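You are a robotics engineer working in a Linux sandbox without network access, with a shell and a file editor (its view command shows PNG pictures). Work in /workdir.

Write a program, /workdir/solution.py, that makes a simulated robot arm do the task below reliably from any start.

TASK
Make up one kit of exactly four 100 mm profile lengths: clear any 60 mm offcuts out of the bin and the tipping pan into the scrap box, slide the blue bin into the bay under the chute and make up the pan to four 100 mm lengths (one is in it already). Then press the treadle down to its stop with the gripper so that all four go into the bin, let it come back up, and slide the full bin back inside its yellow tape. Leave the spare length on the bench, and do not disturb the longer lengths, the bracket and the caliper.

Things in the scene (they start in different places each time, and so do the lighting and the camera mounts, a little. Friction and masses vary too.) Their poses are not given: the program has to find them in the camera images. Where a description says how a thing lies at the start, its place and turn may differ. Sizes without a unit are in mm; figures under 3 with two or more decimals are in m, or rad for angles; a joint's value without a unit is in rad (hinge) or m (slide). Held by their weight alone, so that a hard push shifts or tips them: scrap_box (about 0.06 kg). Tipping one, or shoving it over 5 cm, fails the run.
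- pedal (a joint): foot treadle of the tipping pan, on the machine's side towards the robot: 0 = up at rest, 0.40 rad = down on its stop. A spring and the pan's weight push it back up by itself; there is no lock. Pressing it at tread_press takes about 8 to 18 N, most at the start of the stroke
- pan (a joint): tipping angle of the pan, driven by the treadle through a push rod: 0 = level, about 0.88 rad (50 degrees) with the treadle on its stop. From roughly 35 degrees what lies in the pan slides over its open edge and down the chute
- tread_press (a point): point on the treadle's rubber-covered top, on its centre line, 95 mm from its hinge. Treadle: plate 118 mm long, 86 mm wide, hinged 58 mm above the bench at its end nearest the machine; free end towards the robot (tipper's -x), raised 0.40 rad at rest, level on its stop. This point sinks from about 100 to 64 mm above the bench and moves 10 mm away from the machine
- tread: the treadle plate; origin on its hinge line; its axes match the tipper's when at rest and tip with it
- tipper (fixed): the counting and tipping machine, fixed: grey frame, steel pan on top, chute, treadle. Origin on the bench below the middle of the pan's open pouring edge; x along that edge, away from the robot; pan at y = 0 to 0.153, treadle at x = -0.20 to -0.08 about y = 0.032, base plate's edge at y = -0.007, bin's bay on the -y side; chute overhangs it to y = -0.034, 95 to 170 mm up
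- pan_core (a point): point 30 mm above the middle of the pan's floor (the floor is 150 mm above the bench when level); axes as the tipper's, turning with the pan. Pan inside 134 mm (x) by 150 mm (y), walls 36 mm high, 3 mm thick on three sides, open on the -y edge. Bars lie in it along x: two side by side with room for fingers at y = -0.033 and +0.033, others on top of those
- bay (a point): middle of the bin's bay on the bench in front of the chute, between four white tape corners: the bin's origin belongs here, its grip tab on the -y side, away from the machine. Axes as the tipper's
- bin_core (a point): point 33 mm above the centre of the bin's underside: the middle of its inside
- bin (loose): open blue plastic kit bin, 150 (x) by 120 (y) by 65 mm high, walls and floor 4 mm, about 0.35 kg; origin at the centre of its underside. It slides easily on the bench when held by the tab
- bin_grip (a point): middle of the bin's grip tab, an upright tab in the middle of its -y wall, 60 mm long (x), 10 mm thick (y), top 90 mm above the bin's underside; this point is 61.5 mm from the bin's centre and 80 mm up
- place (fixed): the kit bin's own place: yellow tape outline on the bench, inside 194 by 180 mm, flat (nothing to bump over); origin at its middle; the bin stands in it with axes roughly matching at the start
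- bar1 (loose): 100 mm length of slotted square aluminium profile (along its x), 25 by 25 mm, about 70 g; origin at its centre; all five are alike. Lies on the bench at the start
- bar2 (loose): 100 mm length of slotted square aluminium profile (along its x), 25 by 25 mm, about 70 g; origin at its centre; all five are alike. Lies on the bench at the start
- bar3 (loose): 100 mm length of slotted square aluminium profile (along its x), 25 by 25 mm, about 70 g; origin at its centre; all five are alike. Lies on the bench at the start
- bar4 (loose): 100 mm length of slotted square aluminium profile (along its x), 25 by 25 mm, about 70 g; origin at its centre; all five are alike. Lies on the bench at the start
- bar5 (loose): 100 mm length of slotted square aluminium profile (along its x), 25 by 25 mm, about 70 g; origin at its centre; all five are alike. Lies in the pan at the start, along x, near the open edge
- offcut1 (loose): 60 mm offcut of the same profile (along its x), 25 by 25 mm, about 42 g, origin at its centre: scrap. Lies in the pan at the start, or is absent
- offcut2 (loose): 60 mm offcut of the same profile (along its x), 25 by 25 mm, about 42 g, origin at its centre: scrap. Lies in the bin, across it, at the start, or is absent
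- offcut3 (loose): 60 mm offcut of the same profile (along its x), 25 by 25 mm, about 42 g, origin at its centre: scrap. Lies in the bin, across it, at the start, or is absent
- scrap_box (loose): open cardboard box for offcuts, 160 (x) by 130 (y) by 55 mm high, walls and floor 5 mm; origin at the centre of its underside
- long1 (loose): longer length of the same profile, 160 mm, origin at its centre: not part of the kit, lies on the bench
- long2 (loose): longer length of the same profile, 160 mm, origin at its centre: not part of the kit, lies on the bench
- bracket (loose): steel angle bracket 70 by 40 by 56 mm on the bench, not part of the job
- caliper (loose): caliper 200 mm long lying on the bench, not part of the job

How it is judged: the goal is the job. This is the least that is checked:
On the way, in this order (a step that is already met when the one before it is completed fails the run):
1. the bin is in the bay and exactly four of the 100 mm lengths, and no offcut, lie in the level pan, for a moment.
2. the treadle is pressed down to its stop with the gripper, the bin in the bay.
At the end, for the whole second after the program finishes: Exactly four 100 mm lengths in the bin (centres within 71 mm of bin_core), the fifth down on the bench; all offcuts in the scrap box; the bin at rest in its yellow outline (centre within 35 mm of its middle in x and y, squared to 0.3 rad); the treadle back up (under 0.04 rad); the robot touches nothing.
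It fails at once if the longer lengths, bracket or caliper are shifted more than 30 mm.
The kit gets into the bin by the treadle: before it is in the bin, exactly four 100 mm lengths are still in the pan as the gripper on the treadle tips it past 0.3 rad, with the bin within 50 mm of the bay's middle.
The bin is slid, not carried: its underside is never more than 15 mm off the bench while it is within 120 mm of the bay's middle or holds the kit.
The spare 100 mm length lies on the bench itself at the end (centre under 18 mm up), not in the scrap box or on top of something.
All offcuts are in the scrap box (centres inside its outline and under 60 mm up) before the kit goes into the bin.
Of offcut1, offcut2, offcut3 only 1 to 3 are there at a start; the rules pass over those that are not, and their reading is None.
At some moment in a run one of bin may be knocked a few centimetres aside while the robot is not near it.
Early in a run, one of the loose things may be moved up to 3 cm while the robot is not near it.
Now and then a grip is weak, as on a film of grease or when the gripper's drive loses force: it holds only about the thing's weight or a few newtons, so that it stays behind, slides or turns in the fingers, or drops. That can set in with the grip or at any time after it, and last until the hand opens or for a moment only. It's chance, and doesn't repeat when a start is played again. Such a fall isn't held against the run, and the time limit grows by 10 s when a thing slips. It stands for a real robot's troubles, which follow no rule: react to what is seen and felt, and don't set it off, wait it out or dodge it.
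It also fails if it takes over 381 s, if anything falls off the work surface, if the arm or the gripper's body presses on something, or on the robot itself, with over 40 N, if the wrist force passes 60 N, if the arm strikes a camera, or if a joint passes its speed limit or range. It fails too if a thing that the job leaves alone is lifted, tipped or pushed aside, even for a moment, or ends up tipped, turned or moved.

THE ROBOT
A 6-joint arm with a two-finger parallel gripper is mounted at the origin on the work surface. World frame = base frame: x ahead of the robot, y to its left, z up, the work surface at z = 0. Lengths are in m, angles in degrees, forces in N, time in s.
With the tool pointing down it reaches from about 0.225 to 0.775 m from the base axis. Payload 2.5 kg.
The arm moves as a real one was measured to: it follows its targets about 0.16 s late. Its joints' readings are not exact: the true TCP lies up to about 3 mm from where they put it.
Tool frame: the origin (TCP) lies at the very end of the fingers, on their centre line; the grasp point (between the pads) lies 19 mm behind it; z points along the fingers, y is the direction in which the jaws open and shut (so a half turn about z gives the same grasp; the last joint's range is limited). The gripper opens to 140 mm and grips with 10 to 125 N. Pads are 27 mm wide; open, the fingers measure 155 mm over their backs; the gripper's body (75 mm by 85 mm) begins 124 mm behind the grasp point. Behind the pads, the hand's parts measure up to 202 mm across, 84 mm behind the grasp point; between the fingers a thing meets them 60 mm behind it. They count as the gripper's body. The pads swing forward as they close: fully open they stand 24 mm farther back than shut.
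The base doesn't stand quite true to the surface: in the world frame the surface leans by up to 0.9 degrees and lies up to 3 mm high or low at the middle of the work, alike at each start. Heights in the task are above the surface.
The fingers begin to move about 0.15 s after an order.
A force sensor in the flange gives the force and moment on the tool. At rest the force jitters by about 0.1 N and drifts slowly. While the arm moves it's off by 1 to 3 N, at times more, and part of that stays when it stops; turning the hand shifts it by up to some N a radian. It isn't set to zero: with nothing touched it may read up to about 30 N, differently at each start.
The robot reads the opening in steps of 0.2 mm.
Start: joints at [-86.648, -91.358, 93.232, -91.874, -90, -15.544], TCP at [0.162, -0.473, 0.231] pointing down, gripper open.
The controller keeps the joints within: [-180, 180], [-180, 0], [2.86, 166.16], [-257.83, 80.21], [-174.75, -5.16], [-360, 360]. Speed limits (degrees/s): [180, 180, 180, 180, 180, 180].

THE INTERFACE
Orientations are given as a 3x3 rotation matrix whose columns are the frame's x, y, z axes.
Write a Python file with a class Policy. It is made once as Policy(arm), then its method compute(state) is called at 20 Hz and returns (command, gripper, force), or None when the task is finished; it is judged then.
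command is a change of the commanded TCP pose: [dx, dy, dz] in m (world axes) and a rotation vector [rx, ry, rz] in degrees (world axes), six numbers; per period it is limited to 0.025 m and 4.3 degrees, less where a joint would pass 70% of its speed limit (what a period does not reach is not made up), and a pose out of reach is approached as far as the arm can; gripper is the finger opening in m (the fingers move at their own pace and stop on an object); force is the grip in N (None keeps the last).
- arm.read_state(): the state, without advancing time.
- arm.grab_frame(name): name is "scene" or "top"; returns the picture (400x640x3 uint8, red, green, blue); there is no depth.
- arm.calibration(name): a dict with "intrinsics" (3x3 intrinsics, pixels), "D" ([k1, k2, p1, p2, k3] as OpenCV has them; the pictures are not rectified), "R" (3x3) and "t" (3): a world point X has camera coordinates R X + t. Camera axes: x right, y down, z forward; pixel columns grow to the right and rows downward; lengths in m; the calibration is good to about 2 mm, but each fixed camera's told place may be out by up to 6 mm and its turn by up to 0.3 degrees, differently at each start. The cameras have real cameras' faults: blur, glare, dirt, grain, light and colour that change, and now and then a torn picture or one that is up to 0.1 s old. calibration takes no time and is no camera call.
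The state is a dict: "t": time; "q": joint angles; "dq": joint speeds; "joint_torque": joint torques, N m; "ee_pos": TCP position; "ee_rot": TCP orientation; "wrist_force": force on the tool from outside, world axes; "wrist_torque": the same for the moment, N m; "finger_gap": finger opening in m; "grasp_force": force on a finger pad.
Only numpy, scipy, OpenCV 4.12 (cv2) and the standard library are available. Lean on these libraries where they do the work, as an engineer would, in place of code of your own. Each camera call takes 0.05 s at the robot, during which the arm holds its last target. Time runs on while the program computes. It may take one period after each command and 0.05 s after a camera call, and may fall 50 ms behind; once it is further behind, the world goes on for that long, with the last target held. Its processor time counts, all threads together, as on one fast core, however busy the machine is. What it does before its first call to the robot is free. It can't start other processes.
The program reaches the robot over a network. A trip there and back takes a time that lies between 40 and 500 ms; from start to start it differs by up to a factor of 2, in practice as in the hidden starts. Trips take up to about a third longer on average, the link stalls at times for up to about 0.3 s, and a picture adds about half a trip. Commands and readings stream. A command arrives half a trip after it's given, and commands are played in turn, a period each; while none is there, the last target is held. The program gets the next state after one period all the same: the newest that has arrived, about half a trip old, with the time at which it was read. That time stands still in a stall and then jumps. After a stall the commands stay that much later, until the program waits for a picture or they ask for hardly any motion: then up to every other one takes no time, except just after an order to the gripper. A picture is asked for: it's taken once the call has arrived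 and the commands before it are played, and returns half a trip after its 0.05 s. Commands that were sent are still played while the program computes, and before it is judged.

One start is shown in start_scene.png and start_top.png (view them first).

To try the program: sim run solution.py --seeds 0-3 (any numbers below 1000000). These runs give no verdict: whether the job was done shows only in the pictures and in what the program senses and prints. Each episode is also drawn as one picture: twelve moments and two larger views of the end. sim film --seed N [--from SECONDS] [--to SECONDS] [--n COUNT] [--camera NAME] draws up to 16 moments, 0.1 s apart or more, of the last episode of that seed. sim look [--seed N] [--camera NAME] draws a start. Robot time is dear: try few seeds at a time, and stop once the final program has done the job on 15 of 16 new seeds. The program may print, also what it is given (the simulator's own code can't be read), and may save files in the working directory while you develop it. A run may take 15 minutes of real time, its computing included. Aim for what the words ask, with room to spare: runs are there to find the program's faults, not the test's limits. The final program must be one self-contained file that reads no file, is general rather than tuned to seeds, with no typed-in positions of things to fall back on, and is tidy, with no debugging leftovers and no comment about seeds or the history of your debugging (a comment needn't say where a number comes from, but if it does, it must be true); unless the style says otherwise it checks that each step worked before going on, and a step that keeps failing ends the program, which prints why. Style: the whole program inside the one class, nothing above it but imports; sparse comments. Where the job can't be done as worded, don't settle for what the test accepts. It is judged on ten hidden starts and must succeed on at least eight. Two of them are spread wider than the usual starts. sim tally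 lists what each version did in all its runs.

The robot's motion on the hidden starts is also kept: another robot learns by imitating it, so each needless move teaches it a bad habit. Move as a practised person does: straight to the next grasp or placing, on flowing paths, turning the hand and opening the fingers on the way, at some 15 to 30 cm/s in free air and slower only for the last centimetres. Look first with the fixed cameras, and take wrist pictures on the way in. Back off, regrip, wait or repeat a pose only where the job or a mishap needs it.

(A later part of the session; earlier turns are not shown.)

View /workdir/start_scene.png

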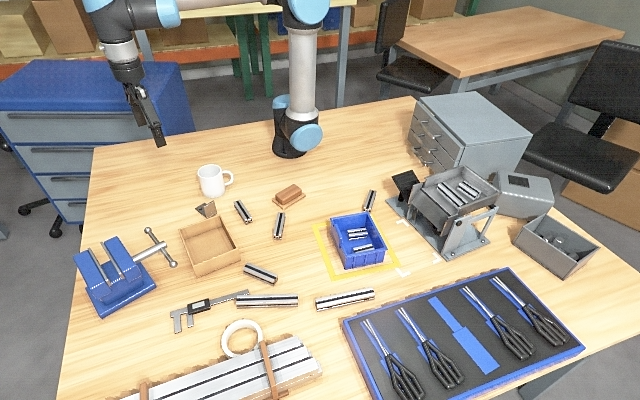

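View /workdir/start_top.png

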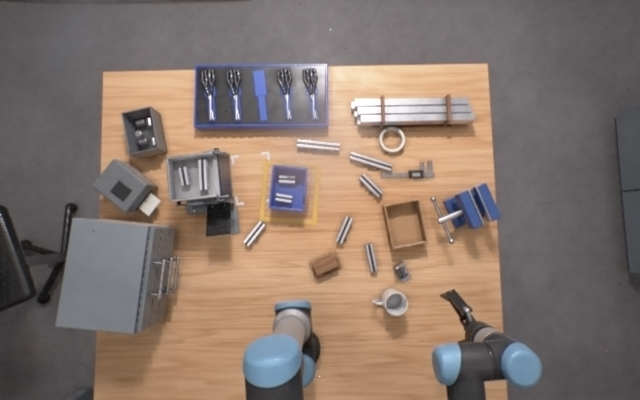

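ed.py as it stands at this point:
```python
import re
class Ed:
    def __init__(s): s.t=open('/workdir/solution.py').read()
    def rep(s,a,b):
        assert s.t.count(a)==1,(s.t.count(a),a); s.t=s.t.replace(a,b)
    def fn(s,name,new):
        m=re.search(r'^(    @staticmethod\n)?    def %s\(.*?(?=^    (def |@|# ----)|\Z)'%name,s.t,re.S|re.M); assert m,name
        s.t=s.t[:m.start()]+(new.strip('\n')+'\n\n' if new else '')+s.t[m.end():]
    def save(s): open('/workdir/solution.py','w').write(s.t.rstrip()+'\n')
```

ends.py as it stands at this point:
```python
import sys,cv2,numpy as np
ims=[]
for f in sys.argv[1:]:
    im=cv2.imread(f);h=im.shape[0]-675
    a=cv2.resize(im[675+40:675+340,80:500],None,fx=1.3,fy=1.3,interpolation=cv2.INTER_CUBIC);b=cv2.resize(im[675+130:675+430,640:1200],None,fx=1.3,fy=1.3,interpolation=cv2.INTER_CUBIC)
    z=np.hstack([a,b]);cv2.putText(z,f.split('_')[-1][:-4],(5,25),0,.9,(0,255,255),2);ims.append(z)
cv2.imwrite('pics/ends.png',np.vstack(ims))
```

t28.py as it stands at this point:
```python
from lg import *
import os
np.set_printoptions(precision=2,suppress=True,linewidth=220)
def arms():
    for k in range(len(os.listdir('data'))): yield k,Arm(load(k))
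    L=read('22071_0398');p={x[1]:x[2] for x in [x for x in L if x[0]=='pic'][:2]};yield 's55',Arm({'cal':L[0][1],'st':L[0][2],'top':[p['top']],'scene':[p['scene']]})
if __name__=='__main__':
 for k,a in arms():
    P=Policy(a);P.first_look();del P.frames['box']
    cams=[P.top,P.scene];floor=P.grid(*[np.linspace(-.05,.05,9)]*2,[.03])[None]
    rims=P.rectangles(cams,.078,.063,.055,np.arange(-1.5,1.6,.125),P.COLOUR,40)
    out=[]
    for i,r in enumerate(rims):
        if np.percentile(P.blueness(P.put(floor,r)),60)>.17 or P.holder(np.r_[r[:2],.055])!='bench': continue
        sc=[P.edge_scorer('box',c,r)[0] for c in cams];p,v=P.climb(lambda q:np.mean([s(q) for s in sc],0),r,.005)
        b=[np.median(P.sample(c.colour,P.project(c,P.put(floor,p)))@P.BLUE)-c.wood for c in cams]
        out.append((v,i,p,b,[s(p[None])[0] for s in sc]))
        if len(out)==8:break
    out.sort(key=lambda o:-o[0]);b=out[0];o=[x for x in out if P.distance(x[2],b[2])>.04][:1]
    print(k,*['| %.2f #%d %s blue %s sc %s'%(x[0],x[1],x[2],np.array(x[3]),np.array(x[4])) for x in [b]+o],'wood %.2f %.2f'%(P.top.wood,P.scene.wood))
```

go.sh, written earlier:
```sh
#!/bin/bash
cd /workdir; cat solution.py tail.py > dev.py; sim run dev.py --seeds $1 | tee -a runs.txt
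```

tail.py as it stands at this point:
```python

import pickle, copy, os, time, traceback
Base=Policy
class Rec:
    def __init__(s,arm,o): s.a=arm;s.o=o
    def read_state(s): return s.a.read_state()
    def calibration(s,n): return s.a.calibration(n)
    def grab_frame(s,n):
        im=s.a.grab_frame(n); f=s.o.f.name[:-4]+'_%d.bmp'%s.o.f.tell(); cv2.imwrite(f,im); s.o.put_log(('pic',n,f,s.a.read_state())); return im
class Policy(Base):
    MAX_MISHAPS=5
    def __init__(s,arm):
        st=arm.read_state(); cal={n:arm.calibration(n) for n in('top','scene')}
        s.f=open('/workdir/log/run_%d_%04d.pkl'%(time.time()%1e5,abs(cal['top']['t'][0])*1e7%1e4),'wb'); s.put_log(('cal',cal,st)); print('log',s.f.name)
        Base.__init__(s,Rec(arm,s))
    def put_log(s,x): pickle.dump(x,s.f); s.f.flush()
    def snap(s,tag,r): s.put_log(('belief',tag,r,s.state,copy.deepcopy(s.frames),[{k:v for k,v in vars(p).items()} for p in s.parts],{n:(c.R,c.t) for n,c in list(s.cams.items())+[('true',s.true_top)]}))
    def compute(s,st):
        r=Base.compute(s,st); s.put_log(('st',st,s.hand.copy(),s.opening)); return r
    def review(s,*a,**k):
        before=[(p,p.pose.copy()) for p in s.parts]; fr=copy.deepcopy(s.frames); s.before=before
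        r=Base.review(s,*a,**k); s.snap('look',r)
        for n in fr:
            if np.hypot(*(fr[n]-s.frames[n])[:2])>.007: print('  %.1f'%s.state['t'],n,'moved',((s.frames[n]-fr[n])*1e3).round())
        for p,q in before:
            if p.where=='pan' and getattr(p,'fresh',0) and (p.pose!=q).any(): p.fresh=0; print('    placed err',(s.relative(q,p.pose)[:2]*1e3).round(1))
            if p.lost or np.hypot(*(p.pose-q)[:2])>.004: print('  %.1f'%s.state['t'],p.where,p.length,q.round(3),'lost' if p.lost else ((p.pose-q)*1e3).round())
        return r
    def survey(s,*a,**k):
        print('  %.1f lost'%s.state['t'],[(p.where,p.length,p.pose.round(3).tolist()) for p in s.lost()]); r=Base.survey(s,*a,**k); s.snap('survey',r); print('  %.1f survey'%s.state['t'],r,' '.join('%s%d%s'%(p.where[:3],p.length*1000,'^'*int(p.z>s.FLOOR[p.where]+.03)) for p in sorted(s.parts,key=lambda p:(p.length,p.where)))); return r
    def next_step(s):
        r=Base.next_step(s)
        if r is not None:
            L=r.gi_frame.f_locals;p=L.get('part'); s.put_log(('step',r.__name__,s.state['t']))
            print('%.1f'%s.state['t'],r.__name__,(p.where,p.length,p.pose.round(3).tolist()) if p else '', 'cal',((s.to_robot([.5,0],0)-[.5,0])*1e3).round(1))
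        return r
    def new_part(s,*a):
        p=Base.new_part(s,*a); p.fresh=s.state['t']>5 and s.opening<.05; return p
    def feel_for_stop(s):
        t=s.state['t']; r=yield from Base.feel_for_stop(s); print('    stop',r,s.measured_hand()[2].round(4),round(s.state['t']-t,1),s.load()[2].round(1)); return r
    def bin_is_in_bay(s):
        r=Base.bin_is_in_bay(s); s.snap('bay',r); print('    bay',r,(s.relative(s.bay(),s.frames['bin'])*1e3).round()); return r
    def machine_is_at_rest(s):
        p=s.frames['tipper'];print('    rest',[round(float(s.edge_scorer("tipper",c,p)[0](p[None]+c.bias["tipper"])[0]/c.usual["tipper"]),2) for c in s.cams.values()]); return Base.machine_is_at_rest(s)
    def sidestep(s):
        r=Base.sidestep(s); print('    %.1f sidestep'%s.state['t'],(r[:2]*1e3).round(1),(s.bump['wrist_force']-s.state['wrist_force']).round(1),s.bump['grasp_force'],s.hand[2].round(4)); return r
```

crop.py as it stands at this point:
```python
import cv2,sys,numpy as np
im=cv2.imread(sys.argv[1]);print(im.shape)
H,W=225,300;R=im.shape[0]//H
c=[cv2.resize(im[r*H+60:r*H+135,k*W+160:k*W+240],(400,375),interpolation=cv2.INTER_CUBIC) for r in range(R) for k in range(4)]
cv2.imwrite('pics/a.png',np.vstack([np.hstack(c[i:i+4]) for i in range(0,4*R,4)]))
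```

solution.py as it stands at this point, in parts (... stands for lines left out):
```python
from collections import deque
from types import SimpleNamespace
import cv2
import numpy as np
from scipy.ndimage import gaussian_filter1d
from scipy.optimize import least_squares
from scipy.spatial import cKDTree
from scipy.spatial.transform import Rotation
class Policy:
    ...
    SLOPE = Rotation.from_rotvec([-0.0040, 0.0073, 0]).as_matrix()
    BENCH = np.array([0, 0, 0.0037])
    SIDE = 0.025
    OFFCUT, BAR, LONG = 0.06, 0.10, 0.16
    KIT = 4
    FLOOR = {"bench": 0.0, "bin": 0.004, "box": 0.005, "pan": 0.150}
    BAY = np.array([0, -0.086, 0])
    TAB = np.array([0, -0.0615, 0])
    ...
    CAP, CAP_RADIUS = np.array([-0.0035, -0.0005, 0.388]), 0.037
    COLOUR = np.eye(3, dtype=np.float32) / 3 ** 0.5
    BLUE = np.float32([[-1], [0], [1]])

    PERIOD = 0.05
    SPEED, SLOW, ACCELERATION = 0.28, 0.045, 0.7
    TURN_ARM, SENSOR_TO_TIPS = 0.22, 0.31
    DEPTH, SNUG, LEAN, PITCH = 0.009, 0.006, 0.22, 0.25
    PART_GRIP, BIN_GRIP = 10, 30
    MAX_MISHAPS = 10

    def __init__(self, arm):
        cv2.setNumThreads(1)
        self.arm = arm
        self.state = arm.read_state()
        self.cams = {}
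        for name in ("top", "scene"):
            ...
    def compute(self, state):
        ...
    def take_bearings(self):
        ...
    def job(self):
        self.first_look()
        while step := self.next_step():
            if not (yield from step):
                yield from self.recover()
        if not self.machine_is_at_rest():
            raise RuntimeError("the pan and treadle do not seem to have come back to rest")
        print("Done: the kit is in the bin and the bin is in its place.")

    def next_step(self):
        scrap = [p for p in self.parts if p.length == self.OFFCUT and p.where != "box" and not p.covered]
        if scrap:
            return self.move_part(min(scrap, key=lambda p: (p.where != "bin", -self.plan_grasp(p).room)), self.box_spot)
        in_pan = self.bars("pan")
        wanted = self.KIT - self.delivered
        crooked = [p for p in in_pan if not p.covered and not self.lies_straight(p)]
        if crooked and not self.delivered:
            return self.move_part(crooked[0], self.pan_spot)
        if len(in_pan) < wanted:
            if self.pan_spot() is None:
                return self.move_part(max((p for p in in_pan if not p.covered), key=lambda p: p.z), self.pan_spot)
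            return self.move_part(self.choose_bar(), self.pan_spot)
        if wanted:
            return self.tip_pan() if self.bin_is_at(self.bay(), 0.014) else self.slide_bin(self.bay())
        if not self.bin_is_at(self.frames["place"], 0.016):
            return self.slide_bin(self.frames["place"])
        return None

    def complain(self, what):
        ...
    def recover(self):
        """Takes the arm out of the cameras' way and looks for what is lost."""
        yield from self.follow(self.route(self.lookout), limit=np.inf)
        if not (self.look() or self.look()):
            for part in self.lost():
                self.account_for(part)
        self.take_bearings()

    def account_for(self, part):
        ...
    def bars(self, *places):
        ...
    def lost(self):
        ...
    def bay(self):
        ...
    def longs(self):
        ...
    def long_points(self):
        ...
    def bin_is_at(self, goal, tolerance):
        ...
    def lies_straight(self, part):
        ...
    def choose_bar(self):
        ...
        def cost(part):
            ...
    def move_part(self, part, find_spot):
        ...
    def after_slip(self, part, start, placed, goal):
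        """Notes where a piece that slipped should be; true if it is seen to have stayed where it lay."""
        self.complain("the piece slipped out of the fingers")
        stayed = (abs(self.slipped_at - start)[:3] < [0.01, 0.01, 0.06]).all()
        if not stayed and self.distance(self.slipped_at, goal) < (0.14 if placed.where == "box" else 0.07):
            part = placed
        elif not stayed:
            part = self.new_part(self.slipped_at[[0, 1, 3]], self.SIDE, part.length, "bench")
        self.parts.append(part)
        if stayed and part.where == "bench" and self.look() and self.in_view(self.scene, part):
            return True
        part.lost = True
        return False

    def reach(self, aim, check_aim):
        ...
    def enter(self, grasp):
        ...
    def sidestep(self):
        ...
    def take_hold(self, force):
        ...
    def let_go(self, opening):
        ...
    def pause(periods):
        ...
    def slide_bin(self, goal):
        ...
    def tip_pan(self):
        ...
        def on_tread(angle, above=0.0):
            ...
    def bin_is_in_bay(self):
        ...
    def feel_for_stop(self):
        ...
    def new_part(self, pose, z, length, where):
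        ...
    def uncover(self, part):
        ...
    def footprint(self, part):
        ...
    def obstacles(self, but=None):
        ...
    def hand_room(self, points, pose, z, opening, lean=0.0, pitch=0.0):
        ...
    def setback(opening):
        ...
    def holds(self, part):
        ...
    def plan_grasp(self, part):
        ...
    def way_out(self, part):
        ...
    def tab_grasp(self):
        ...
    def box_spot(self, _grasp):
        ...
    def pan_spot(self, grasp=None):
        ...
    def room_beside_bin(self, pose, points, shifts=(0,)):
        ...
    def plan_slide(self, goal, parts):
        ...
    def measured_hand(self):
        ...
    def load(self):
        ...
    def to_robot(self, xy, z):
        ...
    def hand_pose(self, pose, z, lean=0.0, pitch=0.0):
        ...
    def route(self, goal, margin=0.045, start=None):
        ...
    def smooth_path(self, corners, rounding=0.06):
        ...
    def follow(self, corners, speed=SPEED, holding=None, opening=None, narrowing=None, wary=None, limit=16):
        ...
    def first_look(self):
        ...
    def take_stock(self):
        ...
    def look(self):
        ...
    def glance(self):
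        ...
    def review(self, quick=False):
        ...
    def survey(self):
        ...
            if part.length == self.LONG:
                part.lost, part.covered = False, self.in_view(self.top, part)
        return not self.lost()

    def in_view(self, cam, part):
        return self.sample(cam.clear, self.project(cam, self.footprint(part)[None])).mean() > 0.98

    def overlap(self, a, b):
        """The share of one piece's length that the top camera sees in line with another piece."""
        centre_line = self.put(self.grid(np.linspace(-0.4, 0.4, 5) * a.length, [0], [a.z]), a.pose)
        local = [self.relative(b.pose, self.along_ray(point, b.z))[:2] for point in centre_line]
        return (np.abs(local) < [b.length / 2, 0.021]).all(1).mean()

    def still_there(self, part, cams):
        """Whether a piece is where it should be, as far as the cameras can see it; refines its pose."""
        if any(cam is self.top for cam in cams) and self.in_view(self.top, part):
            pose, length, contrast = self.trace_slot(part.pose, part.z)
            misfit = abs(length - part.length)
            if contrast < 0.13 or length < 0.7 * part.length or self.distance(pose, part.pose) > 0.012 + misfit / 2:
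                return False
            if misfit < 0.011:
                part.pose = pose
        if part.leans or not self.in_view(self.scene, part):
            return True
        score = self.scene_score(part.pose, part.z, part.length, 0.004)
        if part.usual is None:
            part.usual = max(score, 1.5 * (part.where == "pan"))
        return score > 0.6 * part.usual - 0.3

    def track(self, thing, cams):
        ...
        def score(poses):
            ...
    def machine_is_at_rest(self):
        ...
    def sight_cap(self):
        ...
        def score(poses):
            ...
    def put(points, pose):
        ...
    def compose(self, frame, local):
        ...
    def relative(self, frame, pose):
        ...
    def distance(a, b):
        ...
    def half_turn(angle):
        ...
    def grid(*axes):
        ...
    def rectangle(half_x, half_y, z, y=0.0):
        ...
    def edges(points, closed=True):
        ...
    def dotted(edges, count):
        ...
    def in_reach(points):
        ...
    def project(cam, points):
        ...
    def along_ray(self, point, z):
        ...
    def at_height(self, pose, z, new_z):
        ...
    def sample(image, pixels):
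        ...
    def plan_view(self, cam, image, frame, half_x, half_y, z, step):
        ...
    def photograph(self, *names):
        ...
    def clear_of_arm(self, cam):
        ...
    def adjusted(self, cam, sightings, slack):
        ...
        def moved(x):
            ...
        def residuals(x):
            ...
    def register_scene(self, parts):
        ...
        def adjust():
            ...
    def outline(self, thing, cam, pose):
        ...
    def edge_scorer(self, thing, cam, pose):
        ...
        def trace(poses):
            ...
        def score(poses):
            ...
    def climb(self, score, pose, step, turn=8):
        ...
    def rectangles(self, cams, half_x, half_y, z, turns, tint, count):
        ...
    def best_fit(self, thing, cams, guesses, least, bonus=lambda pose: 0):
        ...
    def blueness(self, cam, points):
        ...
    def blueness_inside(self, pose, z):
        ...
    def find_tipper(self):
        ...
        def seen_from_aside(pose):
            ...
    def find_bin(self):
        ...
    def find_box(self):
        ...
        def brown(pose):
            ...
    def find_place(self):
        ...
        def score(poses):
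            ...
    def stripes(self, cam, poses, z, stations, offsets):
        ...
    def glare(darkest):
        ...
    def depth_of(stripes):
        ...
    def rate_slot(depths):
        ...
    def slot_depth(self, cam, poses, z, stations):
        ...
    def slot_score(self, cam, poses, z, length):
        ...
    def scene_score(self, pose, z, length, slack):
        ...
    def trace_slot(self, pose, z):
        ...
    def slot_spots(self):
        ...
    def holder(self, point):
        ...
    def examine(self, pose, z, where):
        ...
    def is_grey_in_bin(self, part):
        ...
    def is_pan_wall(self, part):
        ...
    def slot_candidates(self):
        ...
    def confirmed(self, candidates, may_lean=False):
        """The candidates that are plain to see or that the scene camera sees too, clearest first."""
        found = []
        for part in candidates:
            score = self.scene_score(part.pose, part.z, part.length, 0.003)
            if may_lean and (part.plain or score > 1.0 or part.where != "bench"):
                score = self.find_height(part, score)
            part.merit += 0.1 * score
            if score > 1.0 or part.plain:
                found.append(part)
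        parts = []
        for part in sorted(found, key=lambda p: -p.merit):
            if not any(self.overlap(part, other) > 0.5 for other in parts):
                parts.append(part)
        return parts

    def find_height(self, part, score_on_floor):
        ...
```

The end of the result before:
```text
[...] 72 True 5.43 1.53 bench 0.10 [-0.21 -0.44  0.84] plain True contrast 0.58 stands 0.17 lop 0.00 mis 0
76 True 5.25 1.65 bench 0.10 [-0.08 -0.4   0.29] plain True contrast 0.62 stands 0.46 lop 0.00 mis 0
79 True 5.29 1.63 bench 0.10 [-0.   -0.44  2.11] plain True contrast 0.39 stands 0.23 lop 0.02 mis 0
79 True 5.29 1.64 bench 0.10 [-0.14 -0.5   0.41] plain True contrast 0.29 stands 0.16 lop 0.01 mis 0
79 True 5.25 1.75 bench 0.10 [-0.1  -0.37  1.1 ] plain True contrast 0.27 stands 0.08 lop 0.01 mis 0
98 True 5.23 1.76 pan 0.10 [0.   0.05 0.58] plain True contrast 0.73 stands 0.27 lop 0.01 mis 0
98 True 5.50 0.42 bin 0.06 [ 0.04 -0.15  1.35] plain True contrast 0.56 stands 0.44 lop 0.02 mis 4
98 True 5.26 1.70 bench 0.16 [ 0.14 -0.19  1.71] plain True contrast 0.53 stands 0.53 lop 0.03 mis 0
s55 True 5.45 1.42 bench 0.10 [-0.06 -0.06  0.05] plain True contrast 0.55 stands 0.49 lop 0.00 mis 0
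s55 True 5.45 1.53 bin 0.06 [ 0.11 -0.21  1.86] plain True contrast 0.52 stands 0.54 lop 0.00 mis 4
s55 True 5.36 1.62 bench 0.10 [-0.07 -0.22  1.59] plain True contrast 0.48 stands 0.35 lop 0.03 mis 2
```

```bash
cd /workdir && export OPENBLAS_NUM_THREADS=1 && cat > e42.py <<'EOF'
from ed import Ed
e=Ed()
e.rep('''        if part.leans or not self.in_view(self.scene, part):''','''        if part.leans or not self.in_view(self.scene, part) or self.washed_out(part):''')
e.rep('''        if stayed and part.where == "bench" and self.look() and self.in_view(self.scene, part):
''','''        if (stayed and part.where == "bench" and self.look() and self.in_view(self.scene, part)
                and not self.washed_out(part)):
''')
e.rep('''    def overlap(self, a, b):''','''    def washed_out(self, part):
        """Whether glare hides a piece's slot from the scene camera."""
        top = self.grid(np.linspace(-0.35, 0.35, 7) * part.length, np.arange(-2, 3) * 0.004, [part.z]).reshape(7, 5, 3)
        return np.median(self.sample(self.scene.grey, self.project(self.scene, self.put(top, part.pose))).min(1)) > 5.47

    def overlap(self, a, b):''')
e.rep("if score > 1.0 or part.plain:\n",'if score > 1.0 or part.plain or part.where != "bench" and self.washed_out(part):\n')
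e.rep('''        if crooked and not self.delivered:
            return''','''        if crooked and not self.delivered:
            self.complain("a length lies crooked in the pan")
            return''')
e.rep('''            if self.pan_spot() is None:
                return self.move_part(max((p for p in in_pan if not p.covered), key=lambda p: p.z), self.pan_spot)
''','''            if self.pan_spot() is None:
                self.complain("there is no free place in the pan")
                return self.move_part(max(in_pan, key=lambda p: (not p.covered, p.z)), self.pan_spot)
''')
e.rep('''        if not (self.look() or self.look()):
            for part in self.lost():''','''        if not (self.look() or self.look()):
            for part in self.lost():''')
e.save()
EOF
python3 e42.py; awk 'length>120' solution.py; sed -i 's/    MAX_MISHAPS=5/    MAX_MISHAPS=6/' tail.py; ./go.sh 118,120
```

```text
seed 118: ran (64.37 s, 1.32 s of it while the program computed)
  peaks (forces smoothed over 0.04 s; joint_speed as a share of its limit): {'wrist_N': 28.87, 'joint_speed': 0.37}
  printed:
    log /workdir/log/run_27711_9969.pkl
    0.6 move_part ('pan', 0.06, [0.563, 0.376, -0.017]) cal [-0.  0.]
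    13.8 move_part ('bench', 0.1, [0.434, 0.067, 0.148]) cal [ 0.2 -4.1]
    21.9 move_part ('bench', 0.1, [0.474, -0.069, 2.088]) cal [ 0.5 -2.6]
        placed err [1.  0.8]
    30.0 move_part ('bench', 0.1, [0.476, -0.294, 1.541]) cal [ 1.  -4.2]
        placed err [-3.  -0.8]
    40.3 slide_bin  cal [ 0.8 -5. ]
        placed err [ 5.  -1.5]
      44.9 pan 0.1 [ 0.55   0.304 -0.013] [ 5. -2.  5.]
    46.9 tip_pan  cal [ 1.1 -5. ]
        bay True [-2. -3. -0.]
        stop True 0.0604 2.4 16.4
    54.8 slide_bin  cal [ 1.1 -5. ]
      57.5 bin moved [-4. 14. 24.]
      62.6 lost []
      62.6 survey True box60 ben100 ben160 ben160
        rest [0.99, 0.88]
    Done: the kit is in the bin and the bin is in its place.
seed 120: ran (67.7 s, 1.52 s of it while the program computed)
  peaks (forces smoothed over 0.04 s; joint_speed as a share of its limit): {'wrist_N': 33.79, 'joint_speed': 0.26}
  printed:
    log /workdir/log/run_27711_2898.pkl
    0.6 move_part ('bin', 0.06, [0.602, -0.099, 1.439]) cal [0. 0.]
      5.0 lost [('bench', 0.1, [0.391, -0.221, 1.027])]
      5.0 survey False bin60 ben100 ben100 ben100 ben100 pan100 ben160 ben160
      5.0 bench 0.1 [ 0.391 -0.221  1.027] lost
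    5.0 s: something was moved
      8.7 lost [('bench', 0.1, [0.391, -0.221, 1.027])]
      8.7 survey True bin60 ben100 ben100 ben100 ben100 pan100 ben160 ben160
      8.7 bench 0.1 [ 0.391 -0.221  1.027] [-25. -14.  -3.]
    8.7 move_part ('bin', 0.06, [0.602, -0.1, 1.429]) cal [2.4 4. ]
    19.0 move_part ('bench', 0.1, [0.476, -0.038, 2.725]) cal [1.3 4.1]
    26.7 move_part ('bench', 0.1, [0.447, -0.119, 1.988]) cal [1.5 4.5]
        placed err [-2.  -0.7]
    35.2 move_part ('bench', 0.1, [0.639, -0.235, 0.628]) cal [1.3 4.4]
        placed err [-1.  -0.4]
    43.9 slide_bin  cal [1.5 4.4]
        placed err [0.  0.3]
    50.2 tip_pan  cal [1.6 4.4]
        bay True [ -2.   2. -16.]
        stop True 0.0607 2.4 16.3
    58.1 slide_bin  cal [1.6 4.4]
      66.0 lost []
      66.0 survey True box60 ben100 ben160 ben160
        rest [1.02, 1.04]
    Done: the kit is in the bin and the bin is in its place.
seed 118 drawn, picture: /workdir/pics/film_188_118.png
seed 120 drawn, picture: /workdir/pics/film_188_120.png
2 run
```

```bash
cd /workdir && export OPENBLAS_NUM_THREADS=1 && cat > e43.py <<'EOF'
from ed import Ed
e=Ed()
e.rep('''        while step := self.next_step():
            if not (yield from step):
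                yield from self.recover()
''','''        for _ in range(self.MAX_STEPS):
            step = self.next_step()
            if step is None:
                break
            if not (yield from step):
                yield from self.recover()
        else:
            raise RuntimeError("the job is not getting any further")
''')
e.rep("    MAX_MISHAPS = 10\n","    MAX_MISHAPS, MAX_STEPS = 10, 24\n")
e.save()
EOF
python3 e43.py; cp solution.py keep_v17.py; python3 ends.py pics/film_188_118.png pics/film_188_120.png; cp pics/ends.png pics/b.png; sim run solution.py --seeds 130-133 | tee -a runs.txt | tee last.txt; python3 ends.py pics/film_188_118.png $(grep -o '/workdir/pics/film[^ ]*png' last.txt)
```

View /workdir/pics/ends.png

```text
seed 130: ran (68.27 s, 2.58 s of it while the program computed)
  peaks (forces smoothed over 0.04 s; joint_speed as a share of its limit): {'wrist_N': 31.13, 'joint_speed': 0.41}
  printed:
    11.0 s: a length lies crooked in the pan
    Done: the kit is in the bin and the bin is in its place.
seed 131: ran (78.72 s, 1.77 s of it while the program computed)
  peaks (forces smoothed over 0.04 s; joint_speed as a share of its limit): {'wrist_N': 24.32, 'joint_speed': 0.38}
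  printed:
    23.9 s: a length lies crooked in the pan
    Done: the kit is in the bin and the bin is in its place.
seed 132: stopped at 25.42 s: the force at the wrist passed 60 N (25.42 s, 3.52 s of it while the program computed)
  peaks (forces smoothed over 0.04 s; joint_speed as a share of its limit): {'wrist_N': 61.21, 'joint_speed': 0.25}
  printed:
    13.0 s: things are not where they were
seed 133: ran (71.36 s, 2.34 s of it while the program computed)
  peaks (forces smoothed over 0.04 s; joint_speed as a share of its limit): {'wrist_N': 32.03, 'joint_speed': 0.42}
  printed:
    5.1 s: something was moved
    18.6 s: a length lies crooked in the pan
    Done: the kit is in the bin and the bin is in its place.
seed 130 drawn, picture: /workdir/pics/film_192_130.png
seed 131 drawn, picture: /workdir/pics/film_192_131.png
seed 132 drawn, picture: /workdir/pics/film_192_132.png
seed 133 drawn, picture: /workdir/pics/film_192_133.png
4 run
```

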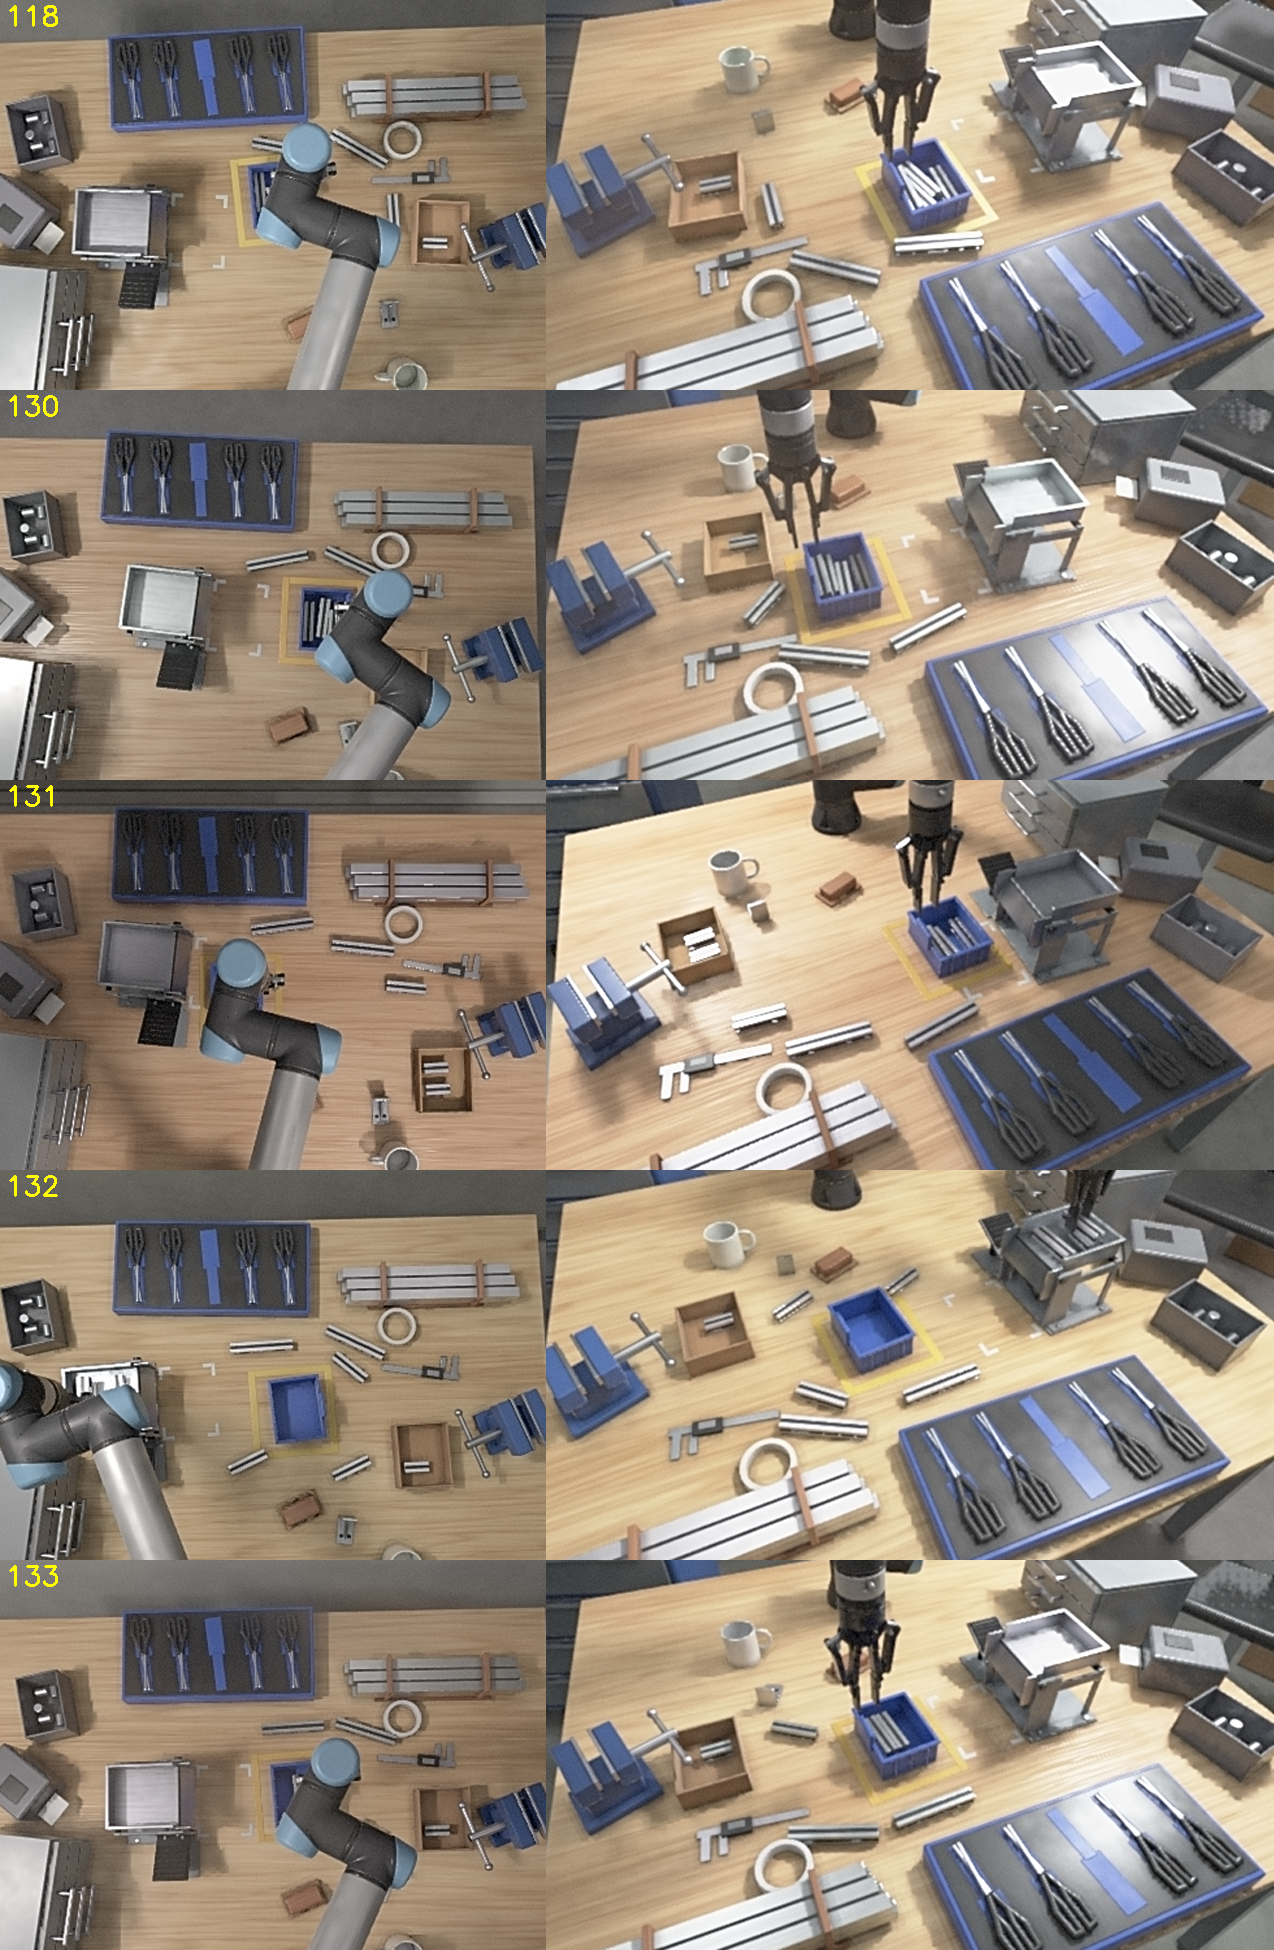

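```bash
cd /workdir && export OPENBLAS_NUM_THREADS=1 && ./go.sh 132 | tee last.txt; id=$(grep -o 'run_[0-9_]*' last.txt | cut -c5-); cat > t44.py <<EOF
from t28 import *
exec(open('t43.py').read().split("L=pickle")[0])
L=read('$id');ims=[]
for t in (0,12,16):
    P,pics=at(L,t);T=P.frames['tipper'];print(P.state['t'],[(P.relative(T,p.pose),p.length,p.z,p.covered) for p in P.parts if p.where=='pan'])
    for s in P.slot_spots()[:60]:
        if P.holder(np.r_[s[:2],.025])=='pan':
            q,l,c=P.trace_slot(P.at_height(s,.025,.175),.175);p=P.new_part(q,.175,min((.06,.1),key=lambda n:abs(n-l)),'pan');p.plain=P.examine(q,.175,'pan') is not None;i=info(P,p);print('   %.2f %.2f'%i[:2],*i[2:])
    for n,c in P.cams.items():
        u,v=P.project(c,P.put([0,.07,.17],T)).astype(int)
        ims.append(cv2.resize(pics[n][v-40:v+40,u-50:u+50],None,fx=5,fy=5,interpolation=cv2.INTER_CUBIC));ims.append(draw(P,c,pics[n],5)[5*v-200:5*v+200,5*u-250:5*u+250])
cv2.imwrite('pics/a.png',grid(ims,4))
EOF
python3 t44.py
```

View /workdir/pics/a.png

```text
seed 132: stopped at 38.33 s: the force at the wrist passed 60 N (38.33 s, 2.69 s of it while the program computed)
  peaks (forces smoothed over 0.04 s; joint_speed as a share of its limit): {'wrist_N': 60.94, 'joint_speed': 0.42}
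  printed:
    log /workdir/log/run_28017_4602.pkl
    0.7 move_part ('bin', 0.06, [0.516, -0.101, 1.719]) cal [0. 0.]
      4.6 lost [('bench', 0.1, [0.506, 0.163, 0.154]), ('pan', 0.1, [0.587, 0.3, 0.106])]
      4.6 survey False bin60 ben100 ben100 ben100 ben100 pan100 ben160 ben160
      4.6 bench 0.1 [0.506 0.163 0.154] [-24.   3.  13.]
      4.6 pan 0.1 [0.587 0.3   0.106] lost
    4.6 s: something was moved
      8.2 lost [('pan', 0.1, [0.587, 0.3, 0.106])]
      8.2 survey False bin60 ben100 ben100 ben100 ben100 pan100 ben160 ben160
      8.2 pan 0.1 [0.587 0.3   0.106] lost
      9.3 lost [('pan', 0.1, [0.587, 0.3, 0.106])]
      9.3 survey True bin60 ben100 ben100 ben100 ben100 pan100 ben160 ben160
        placed err [-7.   0.4]
      9.3 pan 0.1 [0.587 0.3   0.106] [ -7.  -0. -10.]
    9.3 move_part ('bin', 0.06, [0.516, -0.102, 1.716]) cal [-2.5  1.6]
      19.0 pan 0.1 [0.579 0.299 0.105] [ 7.  1. -9.]
    19.0 move_part ('bench', 0.1, [0.483, 0.166, 0.154]) cal [-3.5  1.4]
      24.1 lost [('pan', 0.1, [0.586, 0.3, 0.096])]
      24.1 survey False box60 ben100 ben100 ben100 pan100 ben160 ben160
      24.1 pan 0.1 [0.586 0.3   0.096] lost
    24.7 s: the pan's load has shifted
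      29.6 lost [('pan', 0.1, [0.586, 0.3, 0.096]), ('bench', 0.1, [0.483, 0.166, 0.154])]
      29.6 survey True box60 ben100 ben100 ben100 ben100 pan100 ben160 ben160
      29.6 pan 0.1 [0.586 0.3   0.096] [ -6.  -0. -11.]
    29.6 move_part ('bench', 0.1, [0.483, 0.165, 0.151]) cal [-3.9  1.6]
seed 132 drawn, picture: /workdir/pics/film_193_132.png
1 run
0.6583 [(array([0.01, 0.04, 0.05]), 0.1, 0.175, False)]
   4.03 -0.15 pan 0.06 [ 0.01  0.09 -0.05] plain False contrast 0.59 stands -0.10 lop 0.11 mis 0
   4.01 -0.08 pan 0.06 [ 0.01  0.09 -0.04] plain False contrast 0.58 stands -0.10 lop 0.10 mis 0
   4.02 -0.21 pan 0.06 [ 0.01  0.09 -0.05] plain False contrast 0.59 stands -0.10 lop 0.11 mis -2
   4.62 -0.28 pan 0.10 [-0.    0.15 -0.01] plain False contrast 0.49 stands -0.26 lop 0.03 mis 28
   4.09 2.67 pan 0.10 [0.01 0.04 0.05] plain True contrast 0.38 stands 0.00 lop 0.00 mis 0
   4.62 -0.27 pan 0.10 [-0.    0.15 -0.01] plain False contrast 0.49 stands -0.27 lop 0.08 mis 28
   4.03 2.19 pan 0.10 [-0.    0.02  0.05] plain False contrast 0.36 stands -0.16 lop 0.06 mis 0
   3.93 2.16 pan 0.10 [-0.    0.02  0.04] plain False contrast 0.36 stands -0.20 lop 0.16 mis 2
   4.12 2.66 pan 0.10 [0.01 0.04 0.04] plain True contrast 0.38 stands 0.00 lop 0.00 mis 0
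   4.12 1.94 pan 0.10 [-0.01  0.02 -0.02] plain False contrast 0.38 stands -0.23 lop 0.18 mis -14
12.5833 [(array([0.  , 0.04, 0.04]), 0.1, 0.175, False)]
   4.06 -0.07 pan 0.06 [ 0.01  0.09 -0.05] plain False contrast 0.56 stands -0.08 lop 0.08 mis -2
   4.04 -0.09 pan 0.06 [ 0.01  0.09 -0.04] plain False contrast 0.56 stands -0.08 lop 0.08 mis 0
   4.04 -0.22 pan 0.06 [ 0.01  0.09 -0.05] plain False contrast 0.57 stands -0.08 lop 0.08 mis -2
   4.65 -0.26 pan 0.10 [-0.    0.15 -0.01] plain False contrast 0.49 stands -0.25 lop 0.03 mis 28
   4.17 2.70 pan 0.10 [0.   0.04 0.04] plain True contrast 0.36 stands 0.00 lop 0.00 mis 4
   4.65 -0.27 pan 0.10 [-0.    0.15 -0.01] plain False contrast 0.49 stands -0.25 lop 0.03 mis 28
   4.06 2.18 pan 0.10 [-0.    0.02  0.04] plain False contrast 0.35 stands -0.18 lop 0.14 mis 2
   3.98 2.01 pan 0.10 [-0.01  0.02 -0.01] plain False contrast 0.38 stands -0.19 lop 0.15 mis -14
   3.98 2.19 pan 0.10 [-0.    0.02  0.04] plain False contrast 0.35 stands -0.15 lop 0.08 mis 2
   4.14 2.70 pan 0.10 [0.   0.04 0.02] plain True contrast 0.35 stands 0.00 lop 0.00 mis -8
   3.97 2.18 pan 0.10 [-0.    0.02  0.04] plain False contrast 0.35 stands -0.15 lop 0.09 mis 0
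19.0167 [(array([0.01, 0.04, 0.04]), 0.1, 0.175, False)]
   4.05 -0.08 pan 0.06 [ 0.01  0.09 -0.05] plain True contrast 0.54 stands -0.06 lop 0.06 mis -2
   4.03 -0.10 pan 0.06 [ 0.01  0.09 -0.04] plain True contrast 0.53 stands -0.06 lop 0.06 mis -2
   4.03 -0.24 pan 0.06 [ 0.01  0.09 -0.05] plain True contrast 0.54 stands -0.06 lop 0.06 mis -2
   4.64 -0.29 pan 0.10 [-0.    0.15 -0.  ] plain False contrast 0.48 stands -0.26 lop 0.04 mis 28
   4.16 2.65 pan 0.06 [0.03 0.04 0.01] plain True contrast 0.35 stands 0.00 lop 0.00 mis 0
   4.64 -0.29 pan 0.10 [-0.    0.15 -0.  ] plain False contrast 0.49 stands -0.25 lop 0.02 mis 28
   3.99 2.00 pan 0.10 [-0.01  0.02 -0.02] plain False contrast 0.35 stands -0.16 lop 0.12 mis -12
   4.06 2.18 pan 0.10 [-0.    0.02  0.04] plain False contrast 0.33 stands -0.14 lop 0.11 mis 0
   4.03 2.15 pan 0.10 [-0.    0.02  0.04] plain False contrast 0.33 stands -0.16 lop 0.14 mis 4
   3.99 1.96 pan 0.10 [-0.01  0.02 -0.02] plain False contrast 0.35 stands -0.17 lop 0.15 mis -6
```

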